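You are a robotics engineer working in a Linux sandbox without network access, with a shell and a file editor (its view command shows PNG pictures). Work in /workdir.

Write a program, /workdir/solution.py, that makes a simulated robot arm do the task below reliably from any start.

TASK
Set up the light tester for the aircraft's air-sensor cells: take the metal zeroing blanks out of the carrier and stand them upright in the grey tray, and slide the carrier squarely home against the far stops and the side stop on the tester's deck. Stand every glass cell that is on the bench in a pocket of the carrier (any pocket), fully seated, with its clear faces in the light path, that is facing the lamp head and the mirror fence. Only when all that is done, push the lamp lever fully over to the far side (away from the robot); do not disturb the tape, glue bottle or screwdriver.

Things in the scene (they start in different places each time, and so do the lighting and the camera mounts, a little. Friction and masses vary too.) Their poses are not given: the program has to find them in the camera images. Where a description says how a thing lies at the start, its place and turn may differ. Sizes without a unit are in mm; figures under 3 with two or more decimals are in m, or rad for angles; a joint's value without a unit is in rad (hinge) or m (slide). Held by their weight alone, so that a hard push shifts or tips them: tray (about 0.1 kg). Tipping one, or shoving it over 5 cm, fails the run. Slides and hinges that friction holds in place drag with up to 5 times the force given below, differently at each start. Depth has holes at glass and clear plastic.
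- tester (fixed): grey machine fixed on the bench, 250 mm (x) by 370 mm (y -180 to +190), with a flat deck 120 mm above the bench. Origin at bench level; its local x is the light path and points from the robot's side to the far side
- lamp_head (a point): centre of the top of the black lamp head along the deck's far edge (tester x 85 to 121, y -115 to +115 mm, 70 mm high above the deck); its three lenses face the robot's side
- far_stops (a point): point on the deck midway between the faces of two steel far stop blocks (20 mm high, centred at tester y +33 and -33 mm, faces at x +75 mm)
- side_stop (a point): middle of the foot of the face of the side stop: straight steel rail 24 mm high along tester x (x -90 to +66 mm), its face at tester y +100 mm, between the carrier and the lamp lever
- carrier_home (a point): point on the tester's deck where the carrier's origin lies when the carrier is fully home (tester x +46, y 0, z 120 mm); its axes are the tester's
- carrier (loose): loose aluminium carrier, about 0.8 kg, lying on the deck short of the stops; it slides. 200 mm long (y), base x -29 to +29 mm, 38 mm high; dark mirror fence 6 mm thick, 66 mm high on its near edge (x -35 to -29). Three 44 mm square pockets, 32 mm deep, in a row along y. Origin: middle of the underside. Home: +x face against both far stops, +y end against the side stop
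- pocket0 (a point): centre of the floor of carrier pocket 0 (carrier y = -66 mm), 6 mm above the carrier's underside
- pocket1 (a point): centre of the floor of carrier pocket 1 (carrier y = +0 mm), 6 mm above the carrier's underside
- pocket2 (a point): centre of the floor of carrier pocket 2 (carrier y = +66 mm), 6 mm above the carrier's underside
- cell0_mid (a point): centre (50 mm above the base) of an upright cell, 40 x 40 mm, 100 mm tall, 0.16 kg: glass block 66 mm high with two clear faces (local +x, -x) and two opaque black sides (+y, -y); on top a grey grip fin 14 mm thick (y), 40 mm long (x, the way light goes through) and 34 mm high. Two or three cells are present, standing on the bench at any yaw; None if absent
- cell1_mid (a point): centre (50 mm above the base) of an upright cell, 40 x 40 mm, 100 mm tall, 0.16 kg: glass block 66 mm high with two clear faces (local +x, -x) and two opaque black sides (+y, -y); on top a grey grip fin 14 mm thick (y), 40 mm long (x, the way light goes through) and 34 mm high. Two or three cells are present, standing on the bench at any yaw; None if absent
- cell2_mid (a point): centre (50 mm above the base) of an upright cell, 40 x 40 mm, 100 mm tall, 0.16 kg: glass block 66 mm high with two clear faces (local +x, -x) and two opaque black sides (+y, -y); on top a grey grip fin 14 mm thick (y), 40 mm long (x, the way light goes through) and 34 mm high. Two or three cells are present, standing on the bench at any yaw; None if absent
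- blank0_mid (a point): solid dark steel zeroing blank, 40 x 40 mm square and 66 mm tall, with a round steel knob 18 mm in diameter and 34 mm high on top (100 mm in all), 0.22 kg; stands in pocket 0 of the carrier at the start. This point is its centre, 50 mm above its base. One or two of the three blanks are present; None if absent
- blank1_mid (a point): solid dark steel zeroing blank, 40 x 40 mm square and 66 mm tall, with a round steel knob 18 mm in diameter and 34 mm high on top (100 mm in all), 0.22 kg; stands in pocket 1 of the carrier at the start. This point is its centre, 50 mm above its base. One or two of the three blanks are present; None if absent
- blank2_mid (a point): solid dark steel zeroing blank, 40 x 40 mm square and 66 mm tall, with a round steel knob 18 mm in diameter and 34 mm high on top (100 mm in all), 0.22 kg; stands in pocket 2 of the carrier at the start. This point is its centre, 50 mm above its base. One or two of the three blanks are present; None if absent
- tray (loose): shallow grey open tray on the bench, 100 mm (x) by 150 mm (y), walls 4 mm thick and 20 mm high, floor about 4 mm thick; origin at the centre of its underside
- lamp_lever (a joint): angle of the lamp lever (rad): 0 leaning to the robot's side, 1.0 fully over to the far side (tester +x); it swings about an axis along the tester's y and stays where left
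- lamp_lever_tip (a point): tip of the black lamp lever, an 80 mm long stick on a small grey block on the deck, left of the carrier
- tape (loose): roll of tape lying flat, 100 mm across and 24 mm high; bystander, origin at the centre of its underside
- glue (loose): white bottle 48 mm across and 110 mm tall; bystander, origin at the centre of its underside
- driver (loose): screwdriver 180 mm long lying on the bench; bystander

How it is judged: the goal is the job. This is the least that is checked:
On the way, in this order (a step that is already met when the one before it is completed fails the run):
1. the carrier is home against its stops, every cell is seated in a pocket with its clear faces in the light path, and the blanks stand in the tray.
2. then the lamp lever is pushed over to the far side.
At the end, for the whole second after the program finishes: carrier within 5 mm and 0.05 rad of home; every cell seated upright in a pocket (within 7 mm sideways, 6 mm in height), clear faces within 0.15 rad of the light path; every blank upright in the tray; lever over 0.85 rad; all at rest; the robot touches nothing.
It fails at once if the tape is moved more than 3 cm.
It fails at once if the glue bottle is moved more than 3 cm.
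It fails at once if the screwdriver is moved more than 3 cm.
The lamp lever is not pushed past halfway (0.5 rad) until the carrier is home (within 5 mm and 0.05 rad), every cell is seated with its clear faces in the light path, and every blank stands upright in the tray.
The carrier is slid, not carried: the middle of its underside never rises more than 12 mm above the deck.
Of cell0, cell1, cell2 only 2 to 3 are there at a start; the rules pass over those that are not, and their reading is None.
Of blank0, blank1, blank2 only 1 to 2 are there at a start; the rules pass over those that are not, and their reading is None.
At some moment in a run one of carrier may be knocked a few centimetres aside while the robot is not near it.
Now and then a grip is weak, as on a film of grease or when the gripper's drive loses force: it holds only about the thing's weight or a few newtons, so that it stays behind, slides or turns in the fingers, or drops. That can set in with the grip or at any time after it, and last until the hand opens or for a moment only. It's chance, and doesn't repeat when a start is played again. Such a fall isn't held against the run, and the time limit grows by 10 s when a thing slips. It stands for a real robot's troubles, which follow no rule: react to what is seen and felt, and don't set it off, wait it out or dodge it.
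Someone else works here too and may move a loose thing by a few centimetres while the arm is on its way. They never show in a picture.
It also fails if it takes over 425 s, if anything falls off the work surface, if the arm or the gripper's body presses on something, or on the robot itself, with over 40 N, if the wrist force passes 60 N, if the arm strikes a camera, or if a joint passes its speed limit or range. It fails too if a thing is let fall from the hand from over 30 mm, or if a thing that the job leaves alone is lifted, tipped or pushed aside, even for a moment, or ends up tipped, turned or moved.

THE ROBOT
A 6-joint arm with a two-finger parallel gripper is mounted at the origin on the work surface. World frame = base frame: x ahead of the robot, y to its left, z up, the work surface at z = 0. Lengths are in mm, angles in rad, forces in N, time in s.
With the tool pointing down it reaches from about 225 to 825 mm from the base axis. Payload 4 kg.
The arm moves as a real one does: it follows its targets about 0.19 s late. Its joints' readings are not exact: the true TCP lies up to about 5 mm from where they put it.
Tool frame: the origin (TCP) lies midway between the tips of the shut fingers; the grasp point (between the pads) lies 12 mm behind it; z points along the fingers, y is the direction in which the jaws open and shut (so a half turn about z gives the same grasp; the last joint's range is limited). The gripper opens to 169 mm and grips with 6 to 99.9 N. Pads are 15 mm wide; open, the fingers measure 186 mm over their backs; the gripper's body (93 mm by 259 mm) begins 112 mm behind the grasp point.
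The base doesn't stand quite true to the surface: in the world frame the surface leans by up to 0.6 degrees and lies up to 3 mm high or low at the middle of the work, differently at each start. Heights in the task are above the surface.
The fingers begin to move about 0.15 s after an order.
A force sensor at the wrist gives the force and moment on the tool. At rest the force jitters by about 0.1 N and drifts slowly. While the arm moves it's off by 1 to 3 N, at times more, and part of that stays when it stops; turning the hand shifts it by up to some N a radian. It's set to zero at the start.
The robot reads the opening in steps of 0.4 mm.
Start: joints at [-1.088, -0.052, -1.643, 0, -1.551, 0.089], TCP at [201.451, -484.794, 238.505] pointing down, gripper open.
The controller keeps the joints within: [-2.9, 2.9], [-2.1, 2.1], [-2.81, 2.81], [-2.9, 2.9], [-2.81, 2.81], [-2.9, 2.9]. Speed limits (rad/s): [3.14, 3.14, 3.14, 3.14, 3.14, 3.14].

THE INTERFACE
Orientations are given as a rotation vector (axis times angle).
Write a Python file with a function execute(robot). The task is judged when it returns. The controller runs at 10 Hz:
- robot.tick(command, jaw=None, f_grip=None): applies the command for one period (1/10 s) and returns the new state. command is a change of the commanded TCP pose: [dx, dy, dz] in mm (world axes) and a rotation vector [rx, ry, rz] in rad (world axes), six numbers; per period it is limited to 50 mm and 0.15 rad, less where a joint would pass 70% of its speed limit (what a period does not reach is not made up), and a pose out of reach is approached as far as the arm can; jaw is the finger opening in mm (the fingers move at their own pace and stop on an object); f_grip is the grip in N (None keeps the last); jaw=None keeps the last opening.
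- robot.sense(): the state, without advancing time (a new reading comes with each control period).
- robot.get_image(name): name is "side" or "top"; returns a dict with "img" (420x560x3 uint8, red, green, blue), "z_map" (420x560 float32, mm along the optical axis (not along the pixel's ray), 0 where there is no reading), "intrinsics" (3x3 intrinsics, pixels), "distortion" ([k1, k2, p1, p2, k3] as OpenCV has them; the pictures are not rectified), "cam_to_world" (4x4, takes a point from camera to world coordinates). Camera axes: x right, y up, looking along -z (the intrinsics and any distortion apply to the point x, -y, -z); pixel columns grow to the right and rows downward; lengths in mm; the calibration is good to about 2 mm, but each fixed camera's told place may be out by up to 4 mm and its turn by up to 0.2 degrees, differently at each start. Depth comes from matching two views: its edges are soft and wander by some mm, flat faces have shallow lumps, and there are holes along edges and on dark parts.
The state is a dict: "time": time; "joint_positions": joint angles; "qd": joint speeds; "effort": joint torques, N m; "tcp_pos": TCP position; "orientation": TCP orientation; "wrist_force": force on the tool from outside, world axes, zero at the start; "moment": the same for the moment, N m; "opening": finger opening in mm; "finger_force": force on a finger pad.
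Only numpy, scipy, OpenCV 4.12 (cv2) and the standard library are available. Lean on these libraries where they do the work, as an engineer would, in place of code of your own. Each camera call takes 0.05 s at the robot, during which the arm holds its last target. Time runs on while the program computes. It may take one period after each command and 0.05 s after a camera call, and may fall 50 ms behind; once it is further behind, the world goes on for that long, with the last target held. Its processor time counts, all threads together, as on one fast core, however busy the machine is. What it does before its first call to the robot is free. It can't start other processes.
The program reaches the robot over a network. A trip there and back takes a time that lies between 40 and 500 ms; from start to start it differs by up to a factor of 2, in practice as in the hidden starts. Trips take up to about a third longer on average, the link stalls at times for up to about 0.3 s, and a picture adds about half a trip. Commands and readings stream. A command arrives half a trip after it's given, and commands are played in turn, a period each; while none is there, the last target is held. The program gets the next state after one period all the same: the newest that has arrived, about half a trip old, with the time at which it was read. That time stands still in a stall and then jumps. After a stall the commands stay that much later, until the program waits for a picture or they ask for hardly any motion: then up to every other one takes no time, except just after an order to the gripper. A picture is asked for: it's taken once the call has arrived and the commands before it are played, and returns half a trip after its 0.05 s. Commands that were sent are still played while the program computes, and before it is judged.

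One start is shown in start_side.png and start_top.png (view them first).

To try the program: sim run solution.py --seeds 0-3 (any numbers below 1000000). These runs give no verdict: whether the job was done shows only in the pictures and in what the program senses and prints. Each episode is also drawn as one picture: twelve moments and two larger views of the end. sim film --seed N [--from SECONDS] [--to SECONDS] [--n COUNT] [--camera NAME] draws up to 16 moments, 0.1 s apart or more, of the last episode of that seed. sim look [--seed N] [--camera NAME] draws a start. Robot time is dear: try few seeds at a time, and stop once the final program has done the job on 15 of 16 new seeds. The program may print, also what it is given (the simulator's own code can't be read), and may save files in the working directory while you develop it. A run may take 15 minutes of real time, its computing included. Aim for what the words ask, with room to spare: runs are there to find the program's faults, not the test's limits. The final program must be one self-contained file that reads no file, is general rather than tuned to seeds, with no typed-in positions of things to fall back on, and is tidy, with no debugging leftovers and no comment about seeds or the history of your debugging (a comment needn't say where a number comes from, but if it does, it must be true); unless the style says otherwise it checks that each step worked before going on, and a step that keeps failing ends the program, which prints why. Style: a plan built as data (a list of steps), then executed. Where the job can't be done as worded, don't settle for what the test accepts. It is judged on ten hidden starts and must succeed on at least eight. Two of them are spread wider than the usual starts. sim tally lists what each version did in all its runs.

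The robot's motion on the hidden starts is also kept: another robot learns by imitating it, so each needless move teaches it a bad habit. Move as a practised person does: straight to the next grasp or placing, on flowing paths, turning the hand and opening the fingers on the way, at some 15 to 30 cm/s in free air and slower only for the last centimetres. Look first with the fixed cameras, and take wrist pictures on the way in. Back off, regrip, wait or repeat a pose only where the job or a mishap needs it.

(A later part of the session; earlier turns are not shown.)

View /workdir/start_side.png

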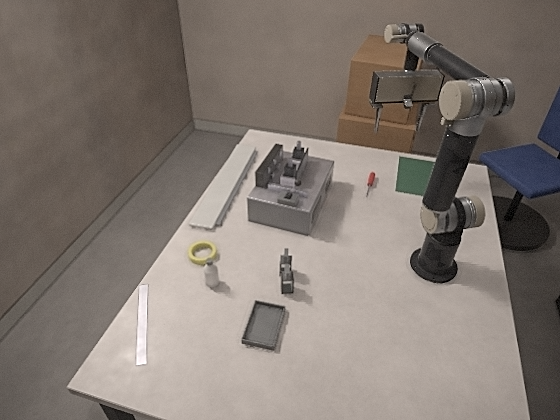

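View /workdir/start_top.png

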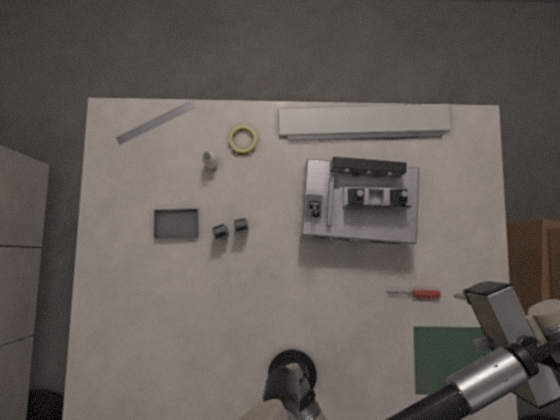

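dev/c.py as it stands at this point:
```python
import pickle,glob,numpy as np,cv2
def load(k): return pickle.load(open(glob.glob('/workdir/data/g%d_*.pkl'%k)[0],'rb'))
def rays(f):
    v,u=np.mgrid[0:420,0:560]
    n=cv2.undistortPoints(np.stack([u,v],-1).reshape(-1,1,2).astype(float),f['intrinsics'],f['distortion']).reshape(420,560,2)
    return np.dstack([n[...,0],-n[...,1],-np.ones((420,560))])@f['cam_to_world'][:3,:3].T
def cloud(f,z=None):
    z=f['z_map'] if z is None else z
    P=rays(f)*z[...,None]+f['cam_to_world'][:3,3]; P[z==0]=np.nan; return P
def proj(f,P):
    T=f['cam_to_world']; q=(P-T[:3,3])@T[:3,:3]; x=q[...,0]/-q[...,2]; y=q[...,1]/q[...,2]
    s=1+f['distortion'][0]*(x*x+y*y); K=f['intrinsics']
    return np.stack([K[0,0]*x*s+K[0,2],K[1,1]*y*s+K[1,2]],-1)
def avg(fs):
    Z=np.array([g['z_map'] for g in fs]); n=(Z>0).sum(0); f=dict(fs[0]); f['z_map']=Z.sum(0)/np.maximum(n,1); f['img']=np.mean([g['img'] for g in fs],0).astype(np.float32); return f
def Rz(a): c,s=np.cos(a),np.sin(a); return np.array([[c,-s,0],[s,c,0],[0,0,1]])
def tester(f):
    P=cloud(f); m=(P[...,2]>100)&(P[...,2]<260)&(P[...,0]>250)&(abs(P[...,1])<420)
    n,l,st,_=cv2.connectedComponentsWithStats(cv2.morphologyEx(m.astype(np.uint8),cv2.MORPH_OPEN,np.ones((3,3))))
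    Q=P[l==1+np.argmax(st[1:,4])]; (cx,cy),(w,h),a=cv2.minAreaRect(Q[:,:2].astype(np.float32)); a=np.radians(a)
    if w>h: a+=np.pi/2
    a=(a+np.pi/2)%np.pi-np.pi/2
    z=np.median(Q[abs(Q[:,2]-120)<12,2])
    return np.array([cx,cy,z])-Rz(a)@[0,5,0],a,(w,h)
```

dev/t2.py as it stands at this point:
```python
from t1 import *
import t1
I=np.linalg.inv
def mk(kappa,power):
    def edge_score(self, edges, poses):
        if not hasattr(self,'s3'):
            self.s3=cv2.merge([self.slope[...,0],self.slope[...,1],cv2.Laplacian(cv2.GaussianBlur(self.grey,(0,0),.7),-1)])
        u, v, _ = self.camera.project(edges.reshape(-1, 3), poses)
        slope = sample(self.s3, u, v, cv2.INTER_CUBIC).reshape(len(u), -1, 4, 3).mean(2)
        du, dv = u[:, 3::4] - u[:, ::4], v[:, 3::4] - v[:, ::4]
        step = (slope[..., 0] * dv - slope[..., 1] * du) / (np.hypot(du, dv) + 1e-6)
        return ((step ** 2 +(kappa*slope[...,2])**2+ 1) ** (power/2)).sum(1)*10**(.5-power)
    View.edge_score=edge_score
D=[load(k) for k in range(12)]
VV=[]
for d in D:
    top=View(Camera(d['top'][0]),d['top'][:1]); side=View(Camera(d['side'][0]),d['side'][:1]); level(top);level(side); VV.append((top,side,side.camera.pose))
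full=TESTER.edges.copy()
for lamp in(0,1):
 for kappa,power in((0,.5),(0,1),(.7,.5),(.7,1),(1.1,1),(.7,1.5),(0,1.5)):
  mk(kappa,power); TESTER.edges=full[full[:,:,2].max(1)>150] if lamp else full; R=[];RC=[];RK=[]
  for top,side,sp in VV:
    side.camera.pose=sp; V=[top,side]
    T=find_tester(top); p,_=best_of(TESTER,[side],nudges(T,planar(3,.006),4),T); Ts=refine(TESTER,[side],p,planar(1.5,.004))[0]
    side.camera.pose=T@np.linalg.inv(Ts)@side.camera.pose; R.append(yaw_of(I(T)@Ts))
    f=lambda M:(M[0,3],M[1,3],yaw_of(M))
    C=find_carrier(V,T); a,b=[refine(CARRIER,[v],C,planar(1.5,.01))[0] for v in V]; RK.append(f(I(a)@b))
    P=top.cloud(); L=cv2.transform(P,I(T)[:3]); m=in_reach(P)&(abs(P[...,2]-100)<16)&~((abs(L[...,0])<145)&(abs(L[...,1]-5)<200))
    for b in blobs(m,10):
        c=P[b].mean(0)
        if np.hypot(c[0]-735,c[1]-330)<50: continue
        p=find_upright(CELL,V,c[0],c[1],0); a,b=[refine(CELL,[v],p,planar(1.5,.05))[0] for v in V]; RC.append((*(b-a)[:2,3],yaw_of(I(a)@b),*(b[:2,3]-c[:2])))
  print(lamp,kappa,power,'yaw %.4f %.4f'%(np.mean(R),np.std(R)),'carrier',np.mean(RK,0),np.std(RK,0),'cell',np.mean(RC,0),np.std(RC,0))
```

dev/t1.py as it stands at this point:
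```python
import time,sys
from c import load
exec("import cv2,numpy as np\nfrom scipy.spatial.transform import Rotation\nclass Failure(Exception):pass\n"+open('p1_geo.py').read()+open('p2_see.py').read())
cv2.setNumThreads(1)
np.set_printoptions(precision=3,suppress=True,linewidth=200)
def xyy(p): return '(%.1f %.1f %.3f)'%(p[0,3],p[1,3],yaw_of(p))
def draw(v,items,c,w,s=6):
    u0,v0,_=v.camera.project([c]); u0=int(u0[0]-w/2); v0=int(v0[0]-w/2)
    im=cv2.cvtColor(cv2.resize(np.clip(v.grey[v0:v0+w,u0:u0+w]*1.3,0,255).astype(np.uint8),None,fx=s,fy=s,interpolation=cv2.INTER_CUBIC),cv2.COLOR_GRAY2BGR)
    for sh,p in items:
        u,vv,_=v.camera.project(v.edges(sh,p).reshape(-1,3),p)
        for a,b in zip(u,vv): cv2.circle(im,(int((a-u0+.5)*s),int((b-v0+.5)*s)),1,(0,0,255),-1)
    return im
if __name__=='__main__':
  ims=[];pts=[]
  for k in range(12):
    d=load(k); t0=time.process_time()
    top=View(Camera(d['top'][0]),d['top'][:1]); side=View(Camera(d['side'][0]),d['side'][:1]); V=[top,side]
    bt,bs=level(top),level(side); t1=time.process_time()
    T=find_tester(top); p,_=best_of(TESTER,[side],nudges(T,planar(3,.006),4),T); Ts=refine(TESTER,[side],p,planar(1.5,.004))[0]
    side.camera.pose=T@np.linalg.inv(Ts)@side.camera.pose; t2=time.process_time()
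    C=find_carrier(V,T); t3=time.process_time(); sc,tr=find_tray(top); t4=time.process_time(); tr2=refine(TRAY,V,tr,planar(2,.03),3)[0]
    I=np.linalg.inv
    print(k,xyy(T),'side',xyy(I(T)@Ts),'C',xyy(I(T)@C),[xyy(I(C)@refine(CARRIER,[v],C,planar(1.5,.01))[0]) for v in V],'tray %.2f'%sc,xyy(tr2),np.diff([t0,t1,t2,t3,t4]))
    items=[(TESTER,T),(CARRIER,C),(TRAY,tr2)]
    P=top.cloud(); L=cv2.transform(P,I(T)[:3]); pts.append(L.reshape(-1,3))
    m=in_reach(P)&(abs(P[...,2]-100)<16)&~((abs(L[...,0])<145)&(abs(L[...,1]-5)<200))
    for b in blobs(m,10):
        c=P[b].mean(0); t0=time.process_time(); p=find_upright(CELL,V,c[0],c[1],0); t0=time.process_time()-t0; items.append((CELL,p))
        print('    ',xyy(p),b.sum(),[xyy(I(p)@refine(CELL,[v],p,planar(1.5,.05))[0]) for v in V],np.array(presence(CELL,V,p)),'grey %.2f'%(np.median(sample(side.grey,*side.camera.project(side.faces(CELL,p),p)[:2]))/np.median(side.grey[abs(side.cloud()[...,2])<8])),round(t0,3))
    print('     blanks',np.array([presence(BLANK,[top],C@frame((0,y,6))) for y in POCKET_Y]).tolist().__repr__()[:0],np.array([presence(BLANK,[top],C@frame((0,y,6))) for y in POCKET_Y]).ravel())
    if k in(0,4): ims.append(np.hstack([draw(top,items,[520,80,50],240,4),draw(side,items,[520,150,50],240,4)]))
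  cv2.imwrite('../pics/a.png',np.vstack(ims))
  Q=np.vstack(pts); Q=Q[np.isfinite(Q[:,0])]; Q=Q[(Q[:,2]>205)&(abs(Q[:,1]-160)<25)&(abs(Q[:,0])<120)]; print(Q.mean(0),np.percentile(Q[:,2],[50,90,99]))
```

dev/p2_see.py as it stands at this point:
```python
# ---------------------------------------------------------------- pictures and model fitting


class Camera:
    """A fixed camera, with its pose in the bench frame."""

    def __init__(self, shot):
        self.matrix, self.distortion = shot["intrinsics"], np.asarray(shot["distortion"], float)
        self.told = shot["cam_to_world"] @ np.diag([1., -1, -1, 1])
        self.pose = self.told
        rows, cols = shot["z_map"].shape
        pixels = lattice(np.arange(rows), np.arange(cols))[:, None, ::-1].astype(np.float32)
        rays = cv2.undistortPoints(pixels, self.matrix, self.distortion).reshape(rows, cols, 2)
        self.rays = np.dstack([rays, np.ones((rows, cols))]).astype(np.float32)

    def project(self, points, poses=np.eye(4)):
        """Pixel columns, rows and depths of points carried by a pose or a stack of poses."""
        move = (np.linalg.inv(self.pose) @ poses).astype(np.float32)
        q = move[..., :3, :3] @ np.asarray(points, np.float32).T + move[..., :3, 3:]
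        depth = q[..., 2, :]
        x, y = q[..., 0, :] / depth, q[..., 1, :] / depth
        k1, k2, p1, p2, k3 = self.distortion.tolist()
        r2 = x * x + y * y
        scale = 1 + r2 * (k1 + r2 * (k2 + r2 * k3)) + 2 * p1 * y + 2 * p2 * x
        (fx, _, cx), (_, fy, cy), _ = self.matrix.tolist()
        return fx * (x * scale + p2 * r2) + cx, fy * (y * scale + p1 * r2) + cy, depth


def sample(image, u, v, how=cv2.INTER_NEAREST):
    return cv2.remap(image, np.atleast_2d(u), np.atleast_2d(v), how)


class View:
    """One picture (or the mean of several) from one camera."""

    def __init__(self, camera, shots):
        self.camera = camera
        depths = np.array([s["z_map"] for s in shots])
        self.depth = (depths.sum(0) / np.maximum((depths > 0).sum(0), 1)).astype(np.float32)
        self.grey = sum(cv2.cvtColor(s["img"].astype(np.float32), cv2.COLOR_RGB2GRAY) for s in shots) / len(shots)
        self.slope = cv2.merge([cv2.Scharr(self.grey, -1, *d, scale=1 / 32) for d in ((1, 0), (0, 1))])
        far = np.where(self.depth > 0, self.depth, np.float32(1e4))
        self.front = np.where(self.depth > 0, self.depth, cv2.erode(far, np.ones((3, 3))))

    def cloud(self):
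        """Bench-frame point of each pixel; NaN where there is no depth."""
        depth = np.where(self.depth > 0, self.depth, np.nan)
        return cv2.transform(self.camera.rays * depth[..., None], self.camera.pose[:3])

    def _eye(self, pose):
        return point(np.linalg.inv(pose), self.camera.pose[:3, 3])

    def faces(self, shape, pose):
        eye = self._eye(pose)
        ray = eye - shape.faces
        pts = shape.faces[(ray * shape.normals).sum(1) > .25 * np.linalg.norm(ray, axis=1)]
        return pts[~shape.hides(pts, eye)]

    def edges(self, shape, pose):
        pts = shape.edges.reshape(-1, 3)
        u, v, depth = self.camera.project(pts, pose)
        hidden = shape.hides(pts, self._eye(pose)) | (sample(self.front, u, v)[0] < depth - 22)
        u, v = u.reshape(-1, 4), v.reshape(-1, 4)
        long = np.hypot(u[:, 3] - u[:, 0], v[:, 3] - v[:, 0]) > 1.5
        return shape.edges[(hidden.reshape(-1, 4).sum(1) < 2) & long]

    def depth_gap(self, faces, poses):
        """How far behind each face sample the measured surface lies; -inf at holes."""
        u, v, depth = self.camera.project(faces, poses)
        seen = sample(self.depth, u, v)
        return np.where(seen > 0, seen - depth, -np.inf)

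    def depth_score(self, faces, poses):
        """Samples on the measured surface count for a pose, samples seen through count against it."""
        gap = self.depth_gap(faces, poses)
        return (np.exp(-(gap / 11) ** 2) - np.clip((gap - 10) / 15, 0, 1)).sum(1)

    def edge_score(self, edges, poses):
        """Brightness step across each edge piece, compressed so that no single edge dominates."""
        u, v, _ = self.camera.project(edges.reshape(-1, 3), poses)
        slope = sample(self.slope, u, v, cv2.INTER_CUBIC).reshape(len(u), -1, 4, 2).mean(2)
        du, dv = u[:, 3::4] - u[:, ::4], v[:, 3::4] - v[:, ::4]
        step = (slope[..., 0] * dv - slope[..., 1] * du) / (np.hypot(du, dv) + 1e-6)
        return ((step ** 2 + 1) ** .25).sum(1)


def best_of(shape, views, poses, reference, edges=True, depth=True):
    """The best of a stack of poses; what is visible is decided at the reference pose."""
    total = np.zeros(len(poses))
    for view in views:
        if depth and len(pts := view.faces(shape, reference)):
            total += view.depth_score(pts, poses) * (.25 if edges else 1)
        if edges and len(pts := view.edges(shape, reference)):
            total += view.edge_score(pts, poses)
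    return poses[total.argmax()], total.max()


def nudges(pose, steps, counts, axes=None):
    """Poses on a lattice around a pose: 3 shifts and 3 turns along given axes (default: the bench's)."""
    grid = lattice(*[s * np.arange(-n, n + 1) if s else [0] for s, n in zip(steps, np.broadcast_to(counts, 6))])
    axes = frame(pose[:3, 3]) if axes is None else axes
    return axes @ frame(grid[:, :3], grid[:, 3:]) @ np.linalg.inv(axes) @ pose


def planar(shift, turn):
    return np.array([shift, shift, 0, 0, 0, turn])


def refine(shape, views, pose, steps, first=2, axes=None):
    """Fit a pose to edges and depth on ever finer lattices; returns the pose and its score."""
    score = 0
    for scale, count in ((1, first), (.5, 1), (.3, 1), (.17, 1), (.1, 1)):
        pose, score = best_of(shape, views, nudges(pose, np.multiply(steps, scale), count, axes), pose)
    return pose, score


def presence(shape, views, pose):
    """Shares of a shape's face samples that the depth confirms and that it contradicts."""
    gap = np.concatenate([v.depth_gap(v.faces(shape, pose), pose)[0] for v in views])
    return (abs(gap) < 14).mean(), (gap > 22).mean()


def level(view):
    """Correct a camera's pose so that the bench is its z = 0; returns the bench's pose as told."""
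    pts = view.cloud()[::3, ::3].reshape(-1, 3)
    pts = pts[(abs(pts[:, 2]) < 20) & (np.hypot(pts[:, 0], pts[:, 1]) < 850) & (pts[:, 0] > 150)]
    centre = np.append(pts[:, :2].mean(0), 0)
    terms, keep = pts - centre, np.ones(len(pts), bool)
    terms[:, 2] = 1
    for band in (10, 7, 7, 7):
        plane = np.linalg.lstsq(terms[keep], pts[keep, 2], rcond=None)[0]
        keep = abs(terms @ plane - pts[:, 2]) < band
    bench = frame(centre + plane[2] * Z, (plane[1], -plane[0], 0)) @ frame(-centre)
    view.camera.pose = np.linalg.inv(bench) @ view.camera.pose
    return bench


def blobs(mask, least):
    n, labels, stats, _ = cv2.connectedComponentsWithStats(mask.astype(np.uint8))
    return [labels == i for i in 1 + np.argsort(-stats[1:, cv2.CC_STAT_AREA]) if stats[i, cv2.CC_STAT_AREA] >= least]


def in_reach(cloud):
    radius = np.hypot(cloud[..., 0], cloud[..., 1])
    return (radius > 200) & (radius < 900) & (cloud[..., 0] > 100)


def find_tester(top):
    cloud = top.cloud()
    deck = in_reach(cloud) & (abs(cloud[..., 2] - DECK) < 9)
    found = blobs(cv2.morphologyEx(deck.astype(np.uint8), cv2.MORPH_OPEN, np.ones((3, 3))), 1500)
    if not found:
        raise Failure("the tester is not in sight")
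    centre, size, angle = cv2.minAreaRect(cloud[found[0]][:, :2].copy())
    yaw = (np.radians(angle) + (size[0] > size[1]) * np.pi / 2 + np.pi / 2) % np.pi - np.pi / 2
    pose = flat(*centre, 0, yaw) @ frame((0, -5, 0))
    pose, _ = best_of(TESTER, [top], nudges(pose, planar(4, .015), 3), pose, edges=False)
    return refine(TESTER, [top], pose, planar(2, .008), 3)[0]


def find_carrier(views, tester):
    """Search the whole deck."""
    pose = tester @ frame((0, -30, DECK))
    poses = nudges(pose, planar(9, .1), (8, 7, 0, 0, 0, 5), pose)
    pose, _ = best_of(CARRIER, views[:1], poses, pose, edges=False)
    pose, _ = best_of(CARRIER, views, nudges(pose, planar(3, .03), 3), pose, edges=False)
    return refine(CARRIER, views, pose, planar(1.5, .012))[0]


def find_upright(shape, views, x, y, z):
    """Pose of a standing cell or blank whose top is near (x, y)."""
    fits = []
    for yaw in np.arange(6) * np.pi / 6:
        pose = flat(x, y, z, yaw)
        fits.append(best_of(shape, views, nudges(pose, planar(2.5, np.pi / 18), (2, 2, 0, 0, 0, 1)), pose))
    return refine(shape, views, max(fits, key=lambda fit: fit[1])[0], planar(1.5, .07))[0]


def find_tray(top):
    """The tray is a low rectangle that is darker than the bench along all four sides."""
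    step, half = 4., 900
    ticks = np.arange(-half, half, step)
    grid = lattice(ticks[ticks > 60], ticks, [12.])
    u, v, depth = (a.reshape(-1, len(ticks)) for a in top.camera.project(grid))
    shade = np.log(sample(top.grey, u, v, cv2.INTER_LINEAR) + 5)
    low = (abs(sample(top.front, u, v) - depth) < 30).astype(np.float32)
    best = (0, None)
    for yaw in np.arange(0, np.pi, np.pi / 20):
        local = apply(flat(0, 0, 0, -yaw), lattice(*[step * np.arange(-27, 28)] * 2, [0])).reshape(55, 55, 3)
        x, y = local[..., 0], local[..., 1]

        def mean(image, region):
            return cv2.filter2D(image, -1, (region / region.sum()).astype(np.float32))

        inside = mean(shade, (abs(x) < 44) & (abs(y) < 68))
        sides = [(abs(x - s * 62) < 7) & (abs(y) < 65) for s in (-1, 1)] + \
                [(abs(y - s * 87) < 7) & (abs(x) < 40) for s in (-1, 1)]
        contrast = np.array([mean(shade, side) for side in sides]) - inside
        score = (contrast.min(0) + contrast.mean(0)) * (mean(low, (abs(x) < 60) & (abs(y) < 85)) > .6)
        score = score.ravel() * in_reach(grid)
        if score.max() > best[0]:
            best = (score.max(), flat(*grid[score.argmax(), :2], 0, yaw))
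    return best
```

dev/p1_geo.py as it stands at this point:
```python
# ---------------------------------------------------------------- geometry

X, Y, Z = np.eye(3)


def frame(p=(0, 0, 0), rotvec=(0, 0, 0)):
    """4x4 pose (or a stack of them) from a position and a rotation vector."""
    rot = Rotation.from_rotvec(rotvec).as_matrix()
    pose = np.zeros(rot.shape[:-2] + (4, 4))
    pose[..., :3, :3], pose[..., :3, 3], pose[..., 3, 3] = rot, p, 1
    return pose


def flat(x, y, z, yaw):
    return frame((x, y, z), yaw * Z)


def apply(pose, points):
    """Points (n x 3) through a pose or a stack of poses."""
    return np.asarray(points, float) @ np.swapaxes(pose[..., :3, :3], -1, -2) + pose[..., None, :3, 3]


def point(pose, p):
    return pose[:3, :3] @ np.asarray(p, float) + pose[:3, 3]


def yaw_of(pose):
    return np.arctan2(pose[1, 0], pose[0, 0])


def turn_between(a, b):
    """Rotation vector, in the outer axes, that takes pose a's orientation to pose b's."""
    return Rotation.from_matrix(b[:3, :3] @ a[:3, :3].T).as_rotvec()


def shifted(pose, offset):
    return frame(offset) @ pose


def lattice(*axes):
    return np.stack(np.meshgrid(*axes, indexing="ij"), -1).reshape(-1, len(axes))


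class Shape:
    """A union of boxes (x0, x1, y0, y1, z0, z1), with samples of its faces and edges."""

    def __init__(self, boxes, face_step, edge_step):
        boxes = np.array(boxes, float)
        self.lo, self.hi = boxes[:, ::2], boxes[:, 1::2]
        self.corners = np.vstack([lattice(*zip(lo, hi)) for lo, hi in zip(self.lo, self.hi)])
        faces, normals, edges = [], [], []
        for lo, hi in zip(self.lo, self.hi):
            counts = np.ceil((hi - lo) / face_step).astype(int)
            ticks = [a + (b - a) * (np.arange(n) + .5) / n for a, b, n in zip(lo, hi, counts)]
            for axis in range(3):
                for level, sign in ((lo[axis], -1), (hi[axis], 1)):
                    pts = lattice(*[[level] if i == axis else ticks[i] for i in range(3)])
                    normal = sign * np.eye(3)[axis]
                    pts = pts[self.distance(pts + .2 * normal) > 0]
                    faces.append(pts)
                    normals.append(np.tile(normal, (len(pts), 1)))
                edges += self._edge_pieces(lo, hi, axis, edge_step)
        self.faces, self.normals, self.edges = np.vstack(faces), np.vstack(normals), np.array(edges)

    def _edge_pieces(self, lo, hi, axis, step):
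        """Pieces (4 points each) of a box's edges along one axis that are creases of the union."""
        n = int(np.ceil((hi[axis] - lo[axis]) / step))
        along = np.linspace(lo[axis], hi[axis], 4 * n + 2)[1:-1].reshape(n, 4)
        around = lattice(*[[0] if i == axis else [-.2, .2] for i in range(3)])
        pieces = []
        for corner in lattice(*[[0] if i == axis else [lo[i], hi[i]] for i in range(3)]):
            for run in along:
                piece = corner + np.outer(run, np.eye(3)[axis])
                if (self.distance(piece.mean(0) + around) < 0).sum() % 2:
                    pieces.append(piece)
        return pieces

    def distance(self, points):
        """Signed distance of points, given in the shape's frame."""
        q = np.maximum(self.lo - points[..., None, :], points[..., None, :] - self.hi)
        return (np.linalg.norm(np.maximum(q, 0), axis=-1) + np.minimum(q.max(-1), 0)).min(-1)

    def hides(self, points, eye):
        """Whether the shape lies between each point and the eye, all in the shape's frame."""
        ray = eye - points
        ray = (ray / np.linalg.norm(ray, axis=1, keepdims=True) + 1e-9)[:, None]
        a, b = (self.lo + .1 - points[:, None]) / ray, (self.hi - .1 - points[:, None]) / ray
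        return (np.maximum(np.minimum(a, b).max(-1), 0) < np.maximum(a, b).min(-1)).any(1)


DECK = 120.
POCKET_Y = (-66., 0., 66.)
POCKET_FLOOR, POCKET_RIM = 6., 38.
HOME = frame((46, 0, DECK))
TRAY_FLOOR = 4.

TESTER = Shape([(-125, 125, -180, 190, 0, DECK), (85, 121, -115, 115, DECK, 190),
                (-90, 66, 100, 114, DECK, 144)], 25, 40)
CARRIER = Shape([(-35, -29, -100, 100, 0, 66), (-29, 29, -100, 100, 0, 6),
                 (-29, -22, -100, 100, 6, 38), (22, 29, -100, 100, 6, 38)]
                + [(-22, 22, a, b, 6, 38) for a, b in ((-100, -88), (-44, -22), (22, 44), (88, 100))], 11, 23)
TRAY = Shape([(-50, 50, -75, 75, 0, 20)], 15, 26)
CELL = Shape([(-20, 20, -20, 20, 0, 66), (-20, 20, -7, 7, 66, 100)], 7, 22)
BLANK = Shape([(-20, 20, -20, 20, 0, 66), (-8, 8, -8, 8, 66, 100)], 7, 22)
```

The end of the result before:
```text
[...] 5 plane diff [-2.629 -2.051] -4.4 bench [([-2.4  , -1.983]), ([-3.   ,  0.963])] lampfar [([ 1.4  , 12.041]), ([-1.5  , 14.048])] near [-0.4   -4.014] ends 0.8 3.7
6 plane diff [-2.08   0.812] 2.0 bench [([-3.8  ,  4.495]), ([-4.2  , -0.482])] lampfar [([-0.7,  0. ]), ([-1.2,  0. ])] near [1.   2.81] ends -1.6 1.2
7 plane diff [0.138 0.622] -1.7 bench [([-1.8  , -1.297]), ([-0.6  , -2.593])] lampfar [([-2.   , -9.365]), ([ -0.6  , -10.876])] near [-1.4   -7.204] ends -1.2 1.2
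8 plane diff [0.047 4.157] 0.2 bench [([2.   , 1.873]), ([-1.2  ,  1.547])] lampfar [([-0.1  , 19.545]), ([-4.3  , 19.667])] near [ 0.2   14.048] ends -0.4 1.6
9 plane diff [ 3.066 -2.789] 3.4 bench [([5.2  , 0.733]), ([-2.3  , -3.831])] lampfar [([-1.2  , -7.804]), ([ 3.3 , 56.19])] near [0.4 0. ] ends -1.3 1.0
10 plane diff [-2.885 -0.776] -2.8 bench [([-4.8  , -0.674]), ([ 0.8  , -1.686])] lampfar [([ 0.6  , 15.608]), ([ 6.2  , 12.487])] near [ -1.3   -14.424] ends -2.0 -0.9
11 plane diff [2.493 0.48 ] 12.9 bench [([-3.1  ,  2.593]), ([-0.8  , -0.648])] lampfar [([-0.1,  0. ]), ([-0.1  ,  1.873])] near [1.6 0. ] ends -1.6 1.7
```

```bash
cd /workdir/dev; sed -i 's/(.25 if edges else 1)/(DW[0] if edges else 1)/' p2_see.py; echo "DW=[.25]" >> p2_see.py
python3 - <<'E'
s=open('t2.py').read()
s=s.replace("for lamp in(0,1):\n for kappa,power in((0,.5),(0,1),(.7,.5),(.7,1),(1.1,1),(.7,1.5),(0,1.5)):","for lamp,dw in((0,.03),(1,.03),(2,.03),(2,0.1)):\n for kappa,power in((0,.5),(0,1),(.7,1),(0,1.5),(.7,1.5)):")
s=s.replace("mk(kappa,power); TESTER.edges=full[full[:,:,2].max(1)>150] if lamp else full;","mk(kappa,power); DW[0]=dw; TESTER.edges=[full,full[full[:,:,2].max(1)>150],full[full[:,:,2].min(1)>110]][lamp];")
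s=s.replace("side.camera.pose=T@np.linalg.inv(Ts)@side.camera.pose;","side.camera.pose=shifted(sp,point(T,[100,0,0])-point(Ts,[100,0,0]));").replace("print(lamp,","print(lamp,dw,")
open('t2.py','w').write(s)
E
python3 t2.py; python3 -c "
from c import *
d=load(10); a=d['top'][0]['img'][150:260,250:400]; b=d['side'][0]['img'][140:250,220:370]
cv2.imwrite('../pics/a.png',cv2.resize(np.vstack([a,b])[:,:,::-1],None,fx=7,fy=7,interpolation=0))"
```

View /workdir/pics/a.png

```text
0 0.03 0 0.5 yaw 0.0009 0.0087 carrier [ 0.906 -1.262  0.005] [2.36  3.223 0.019] cell [ 1.068 -0.91   0.019  0.863  1.129] [2.552 2.764 0.062 3.06  2.847]
0 0.03 0 1 yaw 0.0006 0.0101 carrier [ 1.041 -1.32   0.007] [2.058 2.952 0.017] cell [ 1.258 -1.069  0.002  1.16   0.872] [2.407 2.953 0.049 2.866 3.084]
0 0.03 0.7 1 yaw 0.0016 0.0104 carrier [ 1.862 -1.779  0.01 ] [2.15  1.785 0.011] cell [ 1.161  0.17  -0.01   0.956  2.287] [2.247 2.404 0.056 2.705 2.745]
0 0.03 0 1.5 yaw -0.0001 0.0107 carrier [ 1.497 -0.288  0.005] [2.002 2.925 0.015] cell [ 1.731 -1.241 -0.002  1.285  1.043] [2.247 2.778 0.049 2.565 4.316]
0 0.03 0.7 1.5 yaw 0.0025 0.0099 carrier [ 1.785 -2.135  0.009] [1.88  2.139 0.011] cell [ 1.469 -0.954 -0.003  1.07   1.548] [2.302 2.428 0.05  2.54  3.585]
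1 0.03 0 0.5 yaw 0.0066 0.0081 carrier [ 1.452 -2.348  0.006] [1.873 3.574 0.018] cell [ 1.266 -2.546 -0.004  1.118 -1.045] [2.401 2.586 0.061 2.677 2.967]
1 0.03 0 1 yaw 0.0072 0.0068 carrier [ 1.456 -1.278  0.007] [1.884 3.343 0.015] cell [ 1.062 -2.945 -0.014  1.239 -1.89 ] [2.498 2.621 0.05  2.574 3.144]
1 0.03 0.7 1 yaw 0.0088 0.0068 carrier [ 2.209 -3.194  0.009] [1.891 3.631 0.011] cell [ 1.303 -3.555 -0.018  1.192 -2.121] [2.383 2.318 0.046 2.629 3.123]
1 0.03 0 1.5 yaw 0.0059 0.0059 carrier [ 1.604 -1.875  0.008] [1.734 3.494 0.015] cell [ 1.178 -2.697 -0.012  1.31  -2.175] [2.462 2.909 0.046 2.535 3.143]
1 0.03 0.7 1.5 yaw 0.0072 0.0075 carrier [ 1.968 -2.658  0.007] [2.017 4.007 0.014] cell [ 1.482 -3.439 -0.018  1.257 -2.271] [2.305 2.121 0.049 2.579 3.183]
2 0.03 0 0.5 yaw 0.0027 0.0108 carrier [ 0.959 -0.53   0.004] [3.134 2.952 0.016] cell [ 1.208 -2.001 -0.01   0.941 -0.528] [2.087 3.142 0.063 2.713 3.308]
2 0.03 0 1 yaw 0.0023 0.0118 carrier [ 1.299 -1.763  0.006] [2.504 2.669 0.016] cell [ 1.21  -2.392 -0.006  1.093 -1.081] [2.259 3.047 0.049 2.634 3.9  ]
2 0.03 0.7 1 yaw 0.0039 0.0108 carrier [ 2.049 -2.846  0.009] [2.209 3.154 0.011] cell [ 1.469 -2.276 -0.014  1.305 -0.699] [2.211 2.931 0.05  2.695 3.536]
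2 0.03 0 1.5 yaw 0.0047 0.0119 carrier [ 1.333 -1.669  0.004] [1.974 2.365 0.014] cell [ 1.432 -1.327  0.001  1.16  -1.262] [2.187 3.38  0.061 2.497 4.678]
2 0.03 0.7 1.5 yaw 0.0050 0.0103 carrier [ 1.931 -2.785  0.008] [1.991 3.158 0.013] cell [ 1.366 -2.122 -0.016  1.259 -1.151] [2.159 3.155 0.045 2.522 3.95 ]
2 0.1 0 0.5 yaw 0.0030 0.0110 carrier [ 0.776 -0.983  0.005] [3.13  3.267 0.022] cell [ 1.103 -1.834 -0.007  0.958 -0.198] [2.312 2.909 0.059 2.712 3.157]
2 0.1 0 1 yaw 0.0023 0.0109 carrier [ 1.378 -1.97   0.003] [2.413 2.673 0.016] cell [ 1.212 -2.478 -0.001  1.117 -1.071] [2.216 3.188 0.05  2.61  3.897]
2 0.1 0.7 1 yaw 0.0039 0.0111 carrier [ 1.961 -2.825  0.008] [2.284 3.192 0.011] cell [ 1.363 -2.309 -0.018  1.237 -0.709] [2.194 2.933 0.052 2.617 3.454]
2 0.1 0 1.5 yaw 0.0044 0.0122 carrier [ 1.256 -1.405  0.004] [1.943 2.38  0.014] cell [ 1.104 -0.987  0.007  1.135 -1.228] [2.349 3.458 0.061 2.469 4.685]
2 0.1 0.7 1.5 yaw 0.0047 0.0102 carrier [ 1.902 -3.091  0.008] [2.132 3.031 0.012] cell [ 1.608 -2.345 -0.014  1.255 -0.975] [2.105 2.963 0.045 2.558 3.93 ]
```

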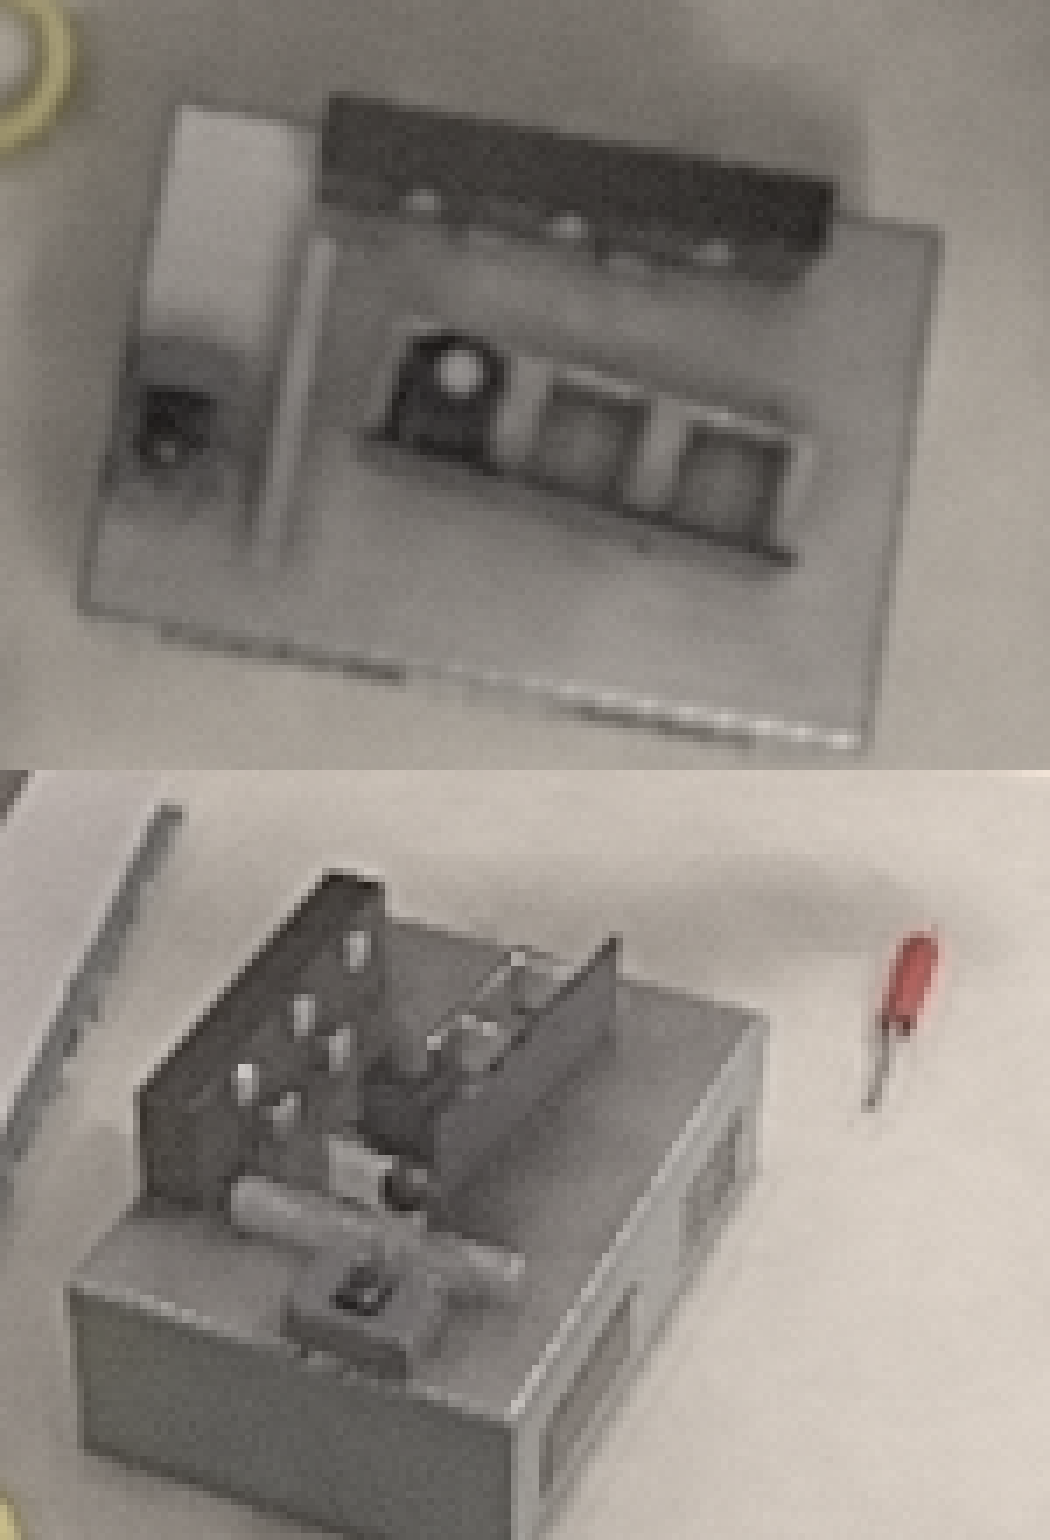

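```bash
cd /workdir/dev; cat > t4.py <<'E'
from t1 import *
DW[0]=.03
ims=[]
for k in (1,3,8,10):
    d=load(k); top=View(Camera(d['top'][0]),d['top'][:1]); side=View(Camera(d['side'][0]),d['side'][:1]); bt,bs=level(top),level(side)
    T=find_tester(top); p,_=best_of(TESTER,[side],nudges(T,planar(3,.006),4),T); Ts=refine(TESTER,[side],p,planar(1.5,.004))[0]
    ims.append(np.vstack([draw(top,[(TESTER,T)],point(T,[0,5,120]),140,6)[80:-80],draw(side,[(TESTER,Ts)],point(Ts,[0,20,90]),140,6)]))
    print(xyy(T),xyy(Ts))
cv2.imwrite('../pics/a.png',np.hstack(ims[1:3]))
E
python3 t4.py
```

View /workdir/pics/a.png

```text
(516.2 -41.2 0.037) (510.2 -37.8 0.039)
(597.0 -131.4 -0.156) (601.4 -125.7 -0.162)
(495.9 -125.5 0.130) (494.2 -132.5 0.119)
(533.3 -87.1 -0.177) (540.3 -85.1 -0.186)
```

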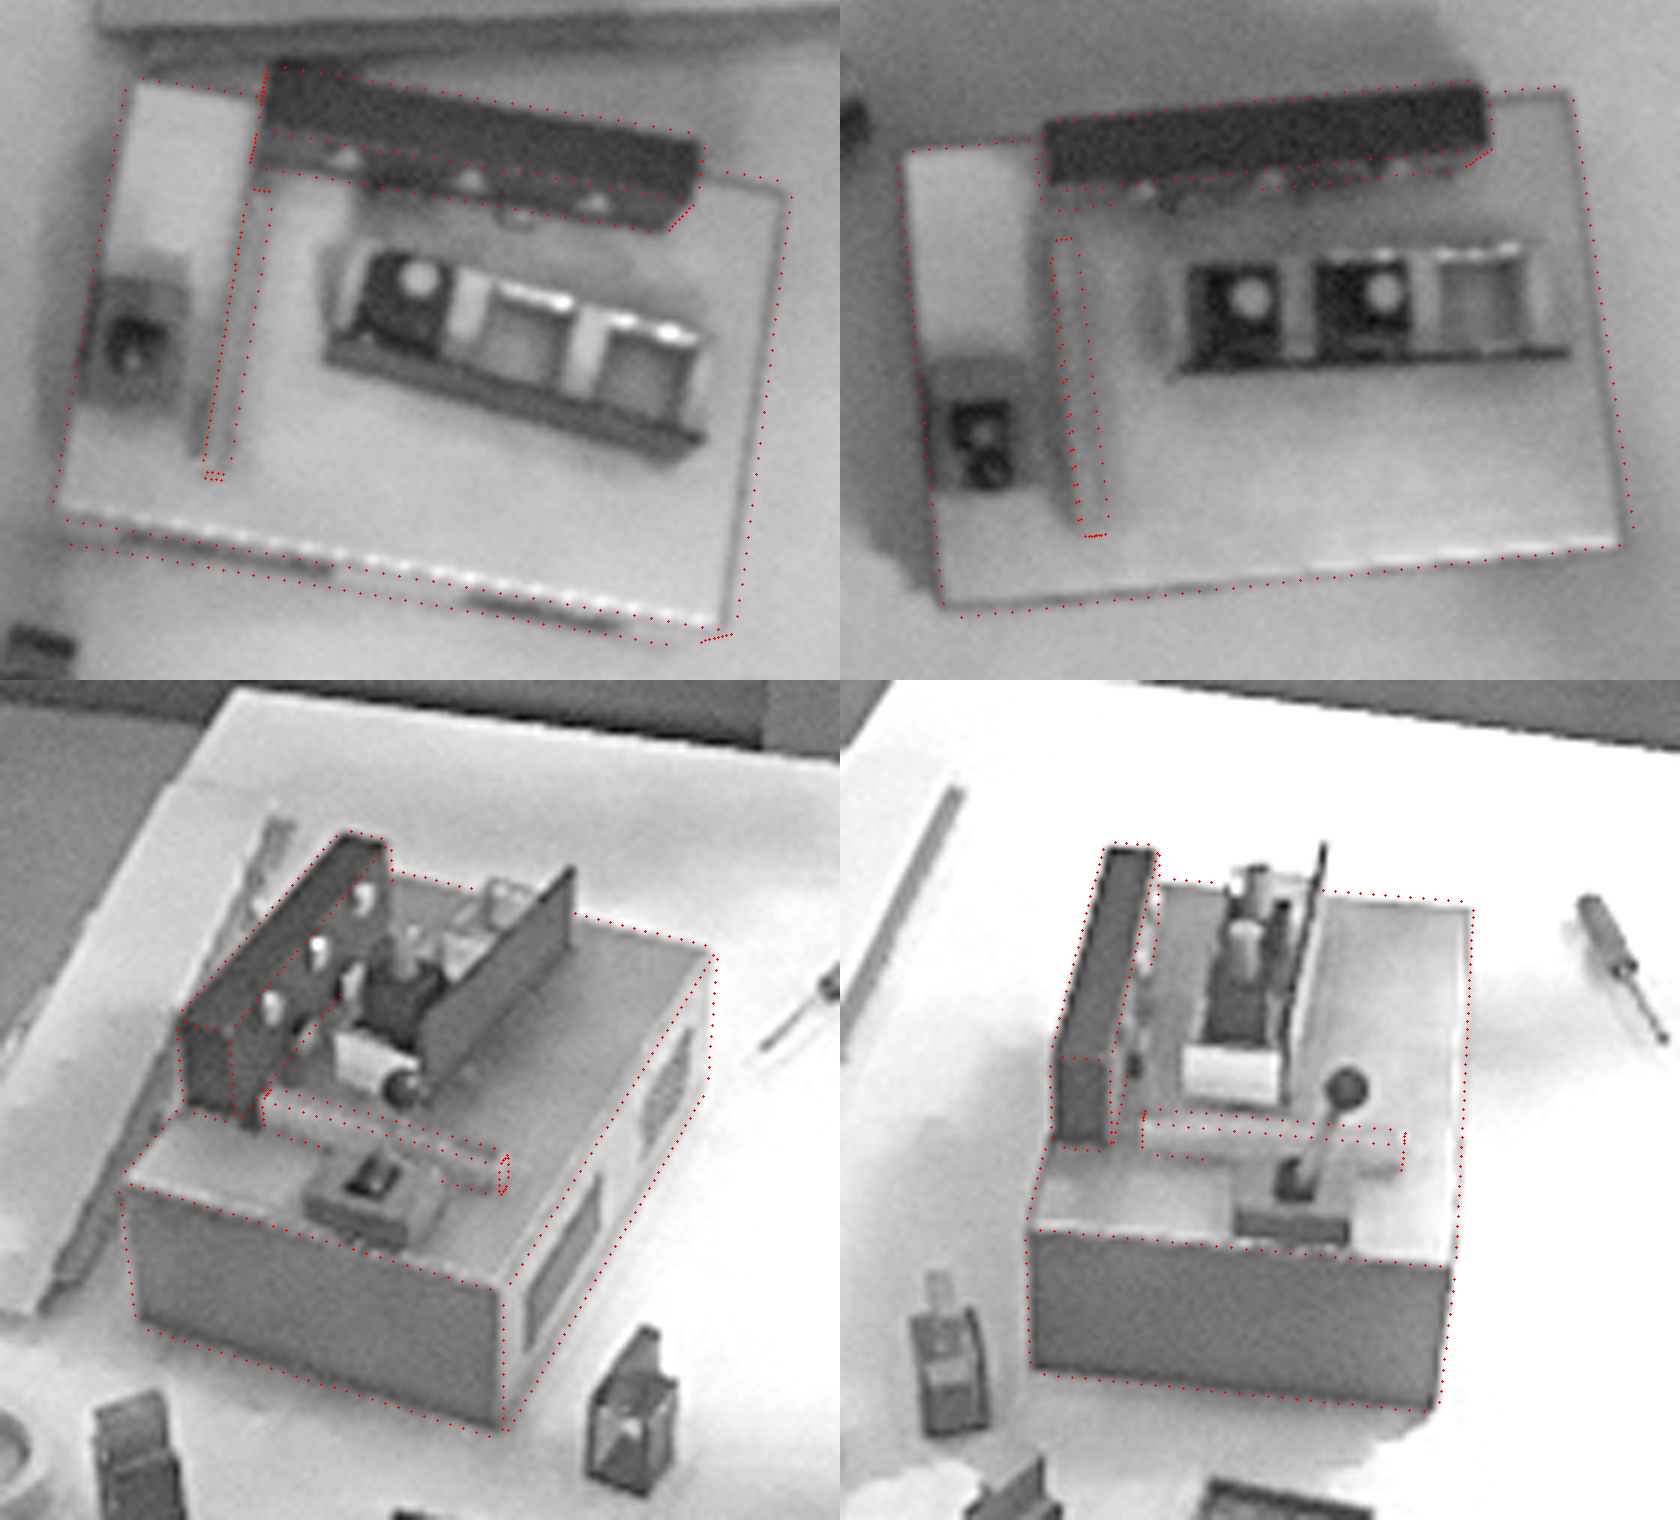

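```bash
cd /workdir/dev; python3 - <<'E'
s=open('p1_geo.py').read()
s=s.replace("def __init__(self, boxes, face_step, edge_step):","def __init__(self, boxes, face_step, edge_step, bevel=0.):")
s=s.replace("edges += self._edge_pieces(lo, hi, axis, edge_step)","edges += self._edge_pieces(lo, hi, axis, edge_step)")
s=s.replace("""self.faces, self.normals, self.edges = np.vstack(faces), np.vstack(normals), np.array(edges)""","""self.faces, self.normals = np.vstack(faces), np.vstack(normals)
        self.creases = np.array([piece for piece, _ in edges])
        self.edges = np.array([piece + bevel * inward for piece, inward in edges])""")
s=s.replace("""                if (self.distance(piece.mean(0) + around) < 0).sum() % 2:
                    pieces.append(piece)""","""                solid = self.distance(piece.mean(0) + around) < 0
                if solid.sum() % 2:
                    pieces.append((piece, np.sign(around[solid][0]) * (solid.sum() == 1)))""")
s=s.replace("that are creases of the union.","that are creases of the union,\n        each with the direction in which rounding moves it.")
open('p1_geo.py','w').write(s)
s=open('p2_see.py').read()
s=s.replace("pts = shape.edges.reshape(-1, 3)","pts = shape.creases.reshape(-1, 3)")
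s=s.replace("def find_carrier","""def straighten(view, pose):
    \"\"\"The yaw at which the tester's long edges look sharpest when averaged along their length.\"\"\"
    turns, sharpness = np.arange(-12, 13) * .0025, 0
    poses = pose @ frame(np.zeros(3), np.outer(turns, Z))
    for a, b, across in TESTER_LINES:
        strip = np.linspace(a, b, 60)[:, None] + np.arange(-8, 9, 1.)[:, None] * across
        u, v, _ = view.camera.project(strip.reshape(-1, 3), poses)
        profile = sample(view.grey, u, v, cv2.INTER_CUBIC).reshape(len(turns), 60, -1).mean(1)
        sharpness += np.sqrt((np.diff(profile) ** 2 * np.hanning(18)[1:-1]).sum(1))
    k = np.clip(sharpness.argmax(), 3, len(turns) - 4)
    curve = np.polyfit(turns[k - 3:k + 4], sharpness[k - 3:k + 4], 2)
    return yaw_of(pose) + np.clip(-curve[1] / (2 * curve[0]), turns[k - 3], turns[k + 3])


TESTER_LINES = [((121, -110, 190), (121, 110, 190), X), ((85, -110, 190), (85, 110, 190), X),
                ((-124, -175, 119), (-124, 185, 119), X), ((-120, 189, 119), (120, 189, 119), Y),
                ((-120, -179, 119), (120, -179, 119), Y)]


def find_carrier""")
open('p2_see.py','w').write(s)
E
cat > t5.py <<'E'
from t1 import *
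I=np.linalg.inv
DW[0]=.05
bx=lambda S:np.stack([S.lo,S.hi],-1).reshape(-1,6)
VV=[]
for k in range(12):
    d=load(k); top=View(Camera(d['top'][0]),d['top'][:1]); side=View(Camera(d['side'][0]),d['side'][:1]); bt,bs=level(top),level(side)
    T=find_tester(top); p,_=best_of(TESTER,[side],nudges(T,planar(3,.006),4),T); Ts=refine(TESTER,[side],p,planar(1.5,.004))[0]
    a,b=straighten(top,T),straighten(side,Ts); print(k,np.array([yaw_of(T)-a,yaw_of(Ts)-b,b-a])*1000)
    VV.append((top,side,flat(*T[:3,3],a),flat(*Ts[:3,3],b)))
for bev in(0,.7,1.4,2,3):
    S=Shape(bx(TESTER),25,40,bev); R=[]
    for top,side,T,Ts in VV:
        a,sa=refine(S,[top],T,planar(1,.004)); b,sb=refine(S,[side],Ts,planar(1,.004)); R.append((sa,sb,1e3*yaw_of(I(T)@a),1e3*yaw_of(I(Ts)@b)))
    print(bev,np.mean(R,0),np.std(R,0))
S=Shape(bx(TESTER),25,40,1.4); items=[]
for top,side,T,Ts in VV:
    V=[top,side]; T=refine(S,[top],T,planar(1,0))[0]; Ts=refine(S,[side],Ts,planar(1,0))[0]; side.camera.pose=shifted(side.camera.pose,T[:3,3]-Ts[:3,3])
    items.append(('carrier',V,find_carrier(V,T)))
    P=top.cloud(); L=cv2.transform(P,I(T)[:3]); m=in_reach(P)&(abs(P[...,2]-100)<16)&~((abs(L[...,0])<145)&(abs(L[...,1]-5)<200))
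    for b in blobs(m,10):
        c=P[b].mean(0)
        if np.hypot(c[0]-735,c[1]-330)>50: items.append(('cell',V,find_upright(CELL,V,c[0],c[1],0)))
for name,S0,st in(('carrier',CARRIER,planar(1.5,.01)),('cell',CELL,planar(1.5,.05))):
  for bev in(-.7,0,.7,1.4):
    S=Shape(bx(S0),7 if name=='cell' else 11,22,bev); R=[]
    for n,V,p in items:
        if n==name:
            (a,sa),(b,sb)=[refine(S,[v],p,st) for v in V]; R.append((sa,sb,*(b-a)[:2,3],yaw_of(I(a)@b)))
    print(name,bev,np.mean(R,0),np.std(R,0)[2:])
E
python3 t5.py
```

```text
0 [ 1.65  -0.367  1.617]
1 [ 3.101  9.44  -4.859]
2 [-13.254  -1.114   1.18 ]
3 [15.117  4.667  4.05 ]
4 [ 5.214  1.889 -5.595]
5 [-8.11  -2.821 -1.809]
6 [-1.707  2.003  1.49 ]
7 [-16.477   4.273  -1.27 ]
8 [19.023  0.19   7.633]
9 [-6.388 -6.767  9.979]
10 [ 9.58   3.391 -3.011]
11 [ 0.326 -0.533  0.579]
0 [242.723 365.638   0.993   1.043] [24.246 31.82   7.825  4.312]
0.7 [244.383 375.489  -1.81   -1.203] [24.267 33.473  6.413  3.875]
1.4 [247.229 377.132  -2.323  -1.813] [23.009 35.582  6.342  3.831]
2 [244.021 371.655  -1.323  -4.277] [20.976 36.021  6.81   4.073]
3 [235.847 353.848  -1.903  -4.833] [20.434 42.086  6.463  5.534]
carrier -0.7 [231.682 251.945   0.212  -1.287   0.005] [1.943 2.824 0.017]
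carrier 0 [237.698 253.986   0.985  -1.079   0.001] [2.468 3.722 0.013]
carrier 0.7 [236.58  255.749   1.013  -1.175   0.005] [2.118 3.377 0.011]
carrier 1.4 [241.899 256.753   2.515  -1.42   -0.007] [3.335 3.453 0.021]
cell -0.7 [ 61.472 158.139   1.382  -0.894   0.011] [2.447 2.906 0.085]
cell 0 [ 61.596 165.967   1.237  -0.636   0.012] [2.418 2.844 0.064]
cell 0.7 [ 60.475 166.225   1.093   0.126   0.003] [2.395 2.814 0.068]
cell 1.4 [ 58.041 159.573   0.986   0.797  -0.005] [2.54  2.916 0.067]
```

```bash
cd /workdir/dev; cat > v7.py <<'E'
import pickle,numpy as np
from scipy.spatial.transform import Rotation as Ro
np.set_printoptions(precision=2,suppress=True,linewidth=200)
log,pics=pickle.load(open('/workdir/data/e1.pkl','rb'))
for k in('hover','mid'):
  t=pics[k]['s']['time']; print(k,t)
  for s in log:
    if -2<s['time']-t<.6: print('%.2f'%s['time'],s['cmd'],s['tcp_pos']-s['cmd']+[1.6,1.55,-.2],(Ro.from_rotvec(s['orientation'])*Ro.from_rotvec(s['cR']).inv()).as_rotvec()*1000)
print([round(s['time'],2) for s in log[:8]])
E
python3 v7.py
```

```text
hover 14.8667
12.88 [ 430.28 -144.8   267.41] [-30.15 -30.24 -13.83] [-2.95  0.34 -2.18]
12.97 [ 448.71 -126.42  265.83] [-48.07 -48.41  -2.27] [-3.47 -1.31 -4.2 ]
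13.08 [ 468.09 -107.08  264.17] [-62.35 -62.73   3.24] [-3.86 -1.73 -6.95]
13.18 [486.52 -88.7  262.59] [-71.18 -70.73   5.23] [-3.26  0.2  -5.84]
13.28 [502.06 -73.2  261.26] [-73.86 -73.25   5.84] [-2.99  1.16 -4.88]
13.38 [512.79 -62.5  260.34] [-67.49 -67.18   5.47] [-2.99  1.26 -4.63]
13.47 [516.8 -58.5 260. ] [-53.2  -53.04   4.3 ] [-3.01  1.3  -4.67]
13.57 [516.8 -58.5 260. ] [-34.96 -34.41   2.74] [-3.15  0.21 -3.66]
13.68 [516.8 -58.5 260. ] [-19.03 -18.6    1.29] [-2.74 -2.05 -2.13]
13.78 [516.8 -58.5 260. ] [-8.68 -7.84  0.28] [-2.69 -1.63 -1.45]
13.88 [516.8 -58.5 260. ] [-3.3  -2.37 -0.1 ] [-2.68 -1.48 -1.32]
13.98 [516.8 -58.5 260. ] [-1.14 -0.41 -0.07] [-2.69 -1.53 -1.74]
14.07 [516.8 -58.5 260. ] [-0.5  -0.01  0.02] [-2.71 -1.7  -2.1 ]
14.97 [516.8  -58.5  258.32] [-0.01  0.02  1.68] [-3.53 -1.65 -1.77]
15.07 [516.8  -58.5  253.76] [-0.01  0.02  6.24] [-3.54 -1.65 -1.77]
15.17 [516.8  -58.5  247.04] [-0.01  0.02 12.96] [-3.55 -1.64 -1.7 ]
15.27 [516.8  -58.5  238.88] [ 0.02  0.02 21.13] [-3.55 -1.74 -1.61]
15.37 [516.8 -58.5 230. ] [ 0.31 -0.02 29.44] [-3.64 -2.48 -1.57]
15.47 [516.8  -58.5  221.12] [ 0.72 -0.06 33.93] [-3.72 -3.33 -1.54]
mid 39.5083
37.56 [437.67 275.42 428.09] [  29.13 -122.59  -35.03] [ -2.73  -2.76 -34.33]
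37.66 [432.73 296.29 434.22] [  26.93 -115.32  -33.02] [ -2.82  -2.31 -30.46]
37.76 [428.44 314.4  439.54] [  24.86 -106.61  -30.38] [ -2.53  -2.71 -27.33]
37.86 [424.91 329.28 443.91] [ 22.22 -95.71 -27.12] [ -2.28  -3.01 -24.79]
37.96 [422.25 340.49 447.21] [ 19.24 -82.42 -23.23] [ -1.63  -3.79 -21.37]
38.07 [420.58 347.54 449.28] [ 15.46 -64.95 -18.19] [ -0.49  -5.04 -16.68]
38.17 [420. 350. 450.] [ 11.07 -47.67 -13.11] [ -0.5   -4.83 -11.93]
38.26 [420. 350. 450.] [  7.15 -32.07  -8.56] [-0.43 -4.75 -7.64]
38.36 [420. 350. 450.] [  3.82 -18.56  -4.74] [-0.95 -4.08 -4.08]
38.46 [420. 350. 450.] [ 1.65 -8.94 -2.26] [-1.7  -3.23 -2.08]
38.56 [420. 350. 450.] [ 0.5  -3.44 -0.9 ] [-2.36 -2.56 -1.32]
38.66 [420. 350. 450.] [ 0.09 -1.19 -0.32] [-2.84 -2.09 -1.4 ]
39.61 [419.1  352.89 451.1 ] [ 0.86 -2.87 -1.1 ] [-3.32 -1.98 -1.5 ]
39.72 [416.56 361.1  454.21] [  3.41 -11.09  -4.2 ] [-3.34 -2.   -1.51]
39.81 [412.58 373.91 459.07] [  7.39 -23.89  -9.07] [-3.37 -2.   -1.5 ]
39.91 [407.4  390.61 465.4 ] [ 12.5  -40.07 -15.05] [-3.52 -1.94 -2.17]
40.02 [401.22 410.5  472.95] [ 17.86 -57.95 -20.98] [-5.99 -0.77 -5.27]
[0.78, 0.88, 0.97, 1.07, 1.18, 1.27, 1.38, 1.48]
```

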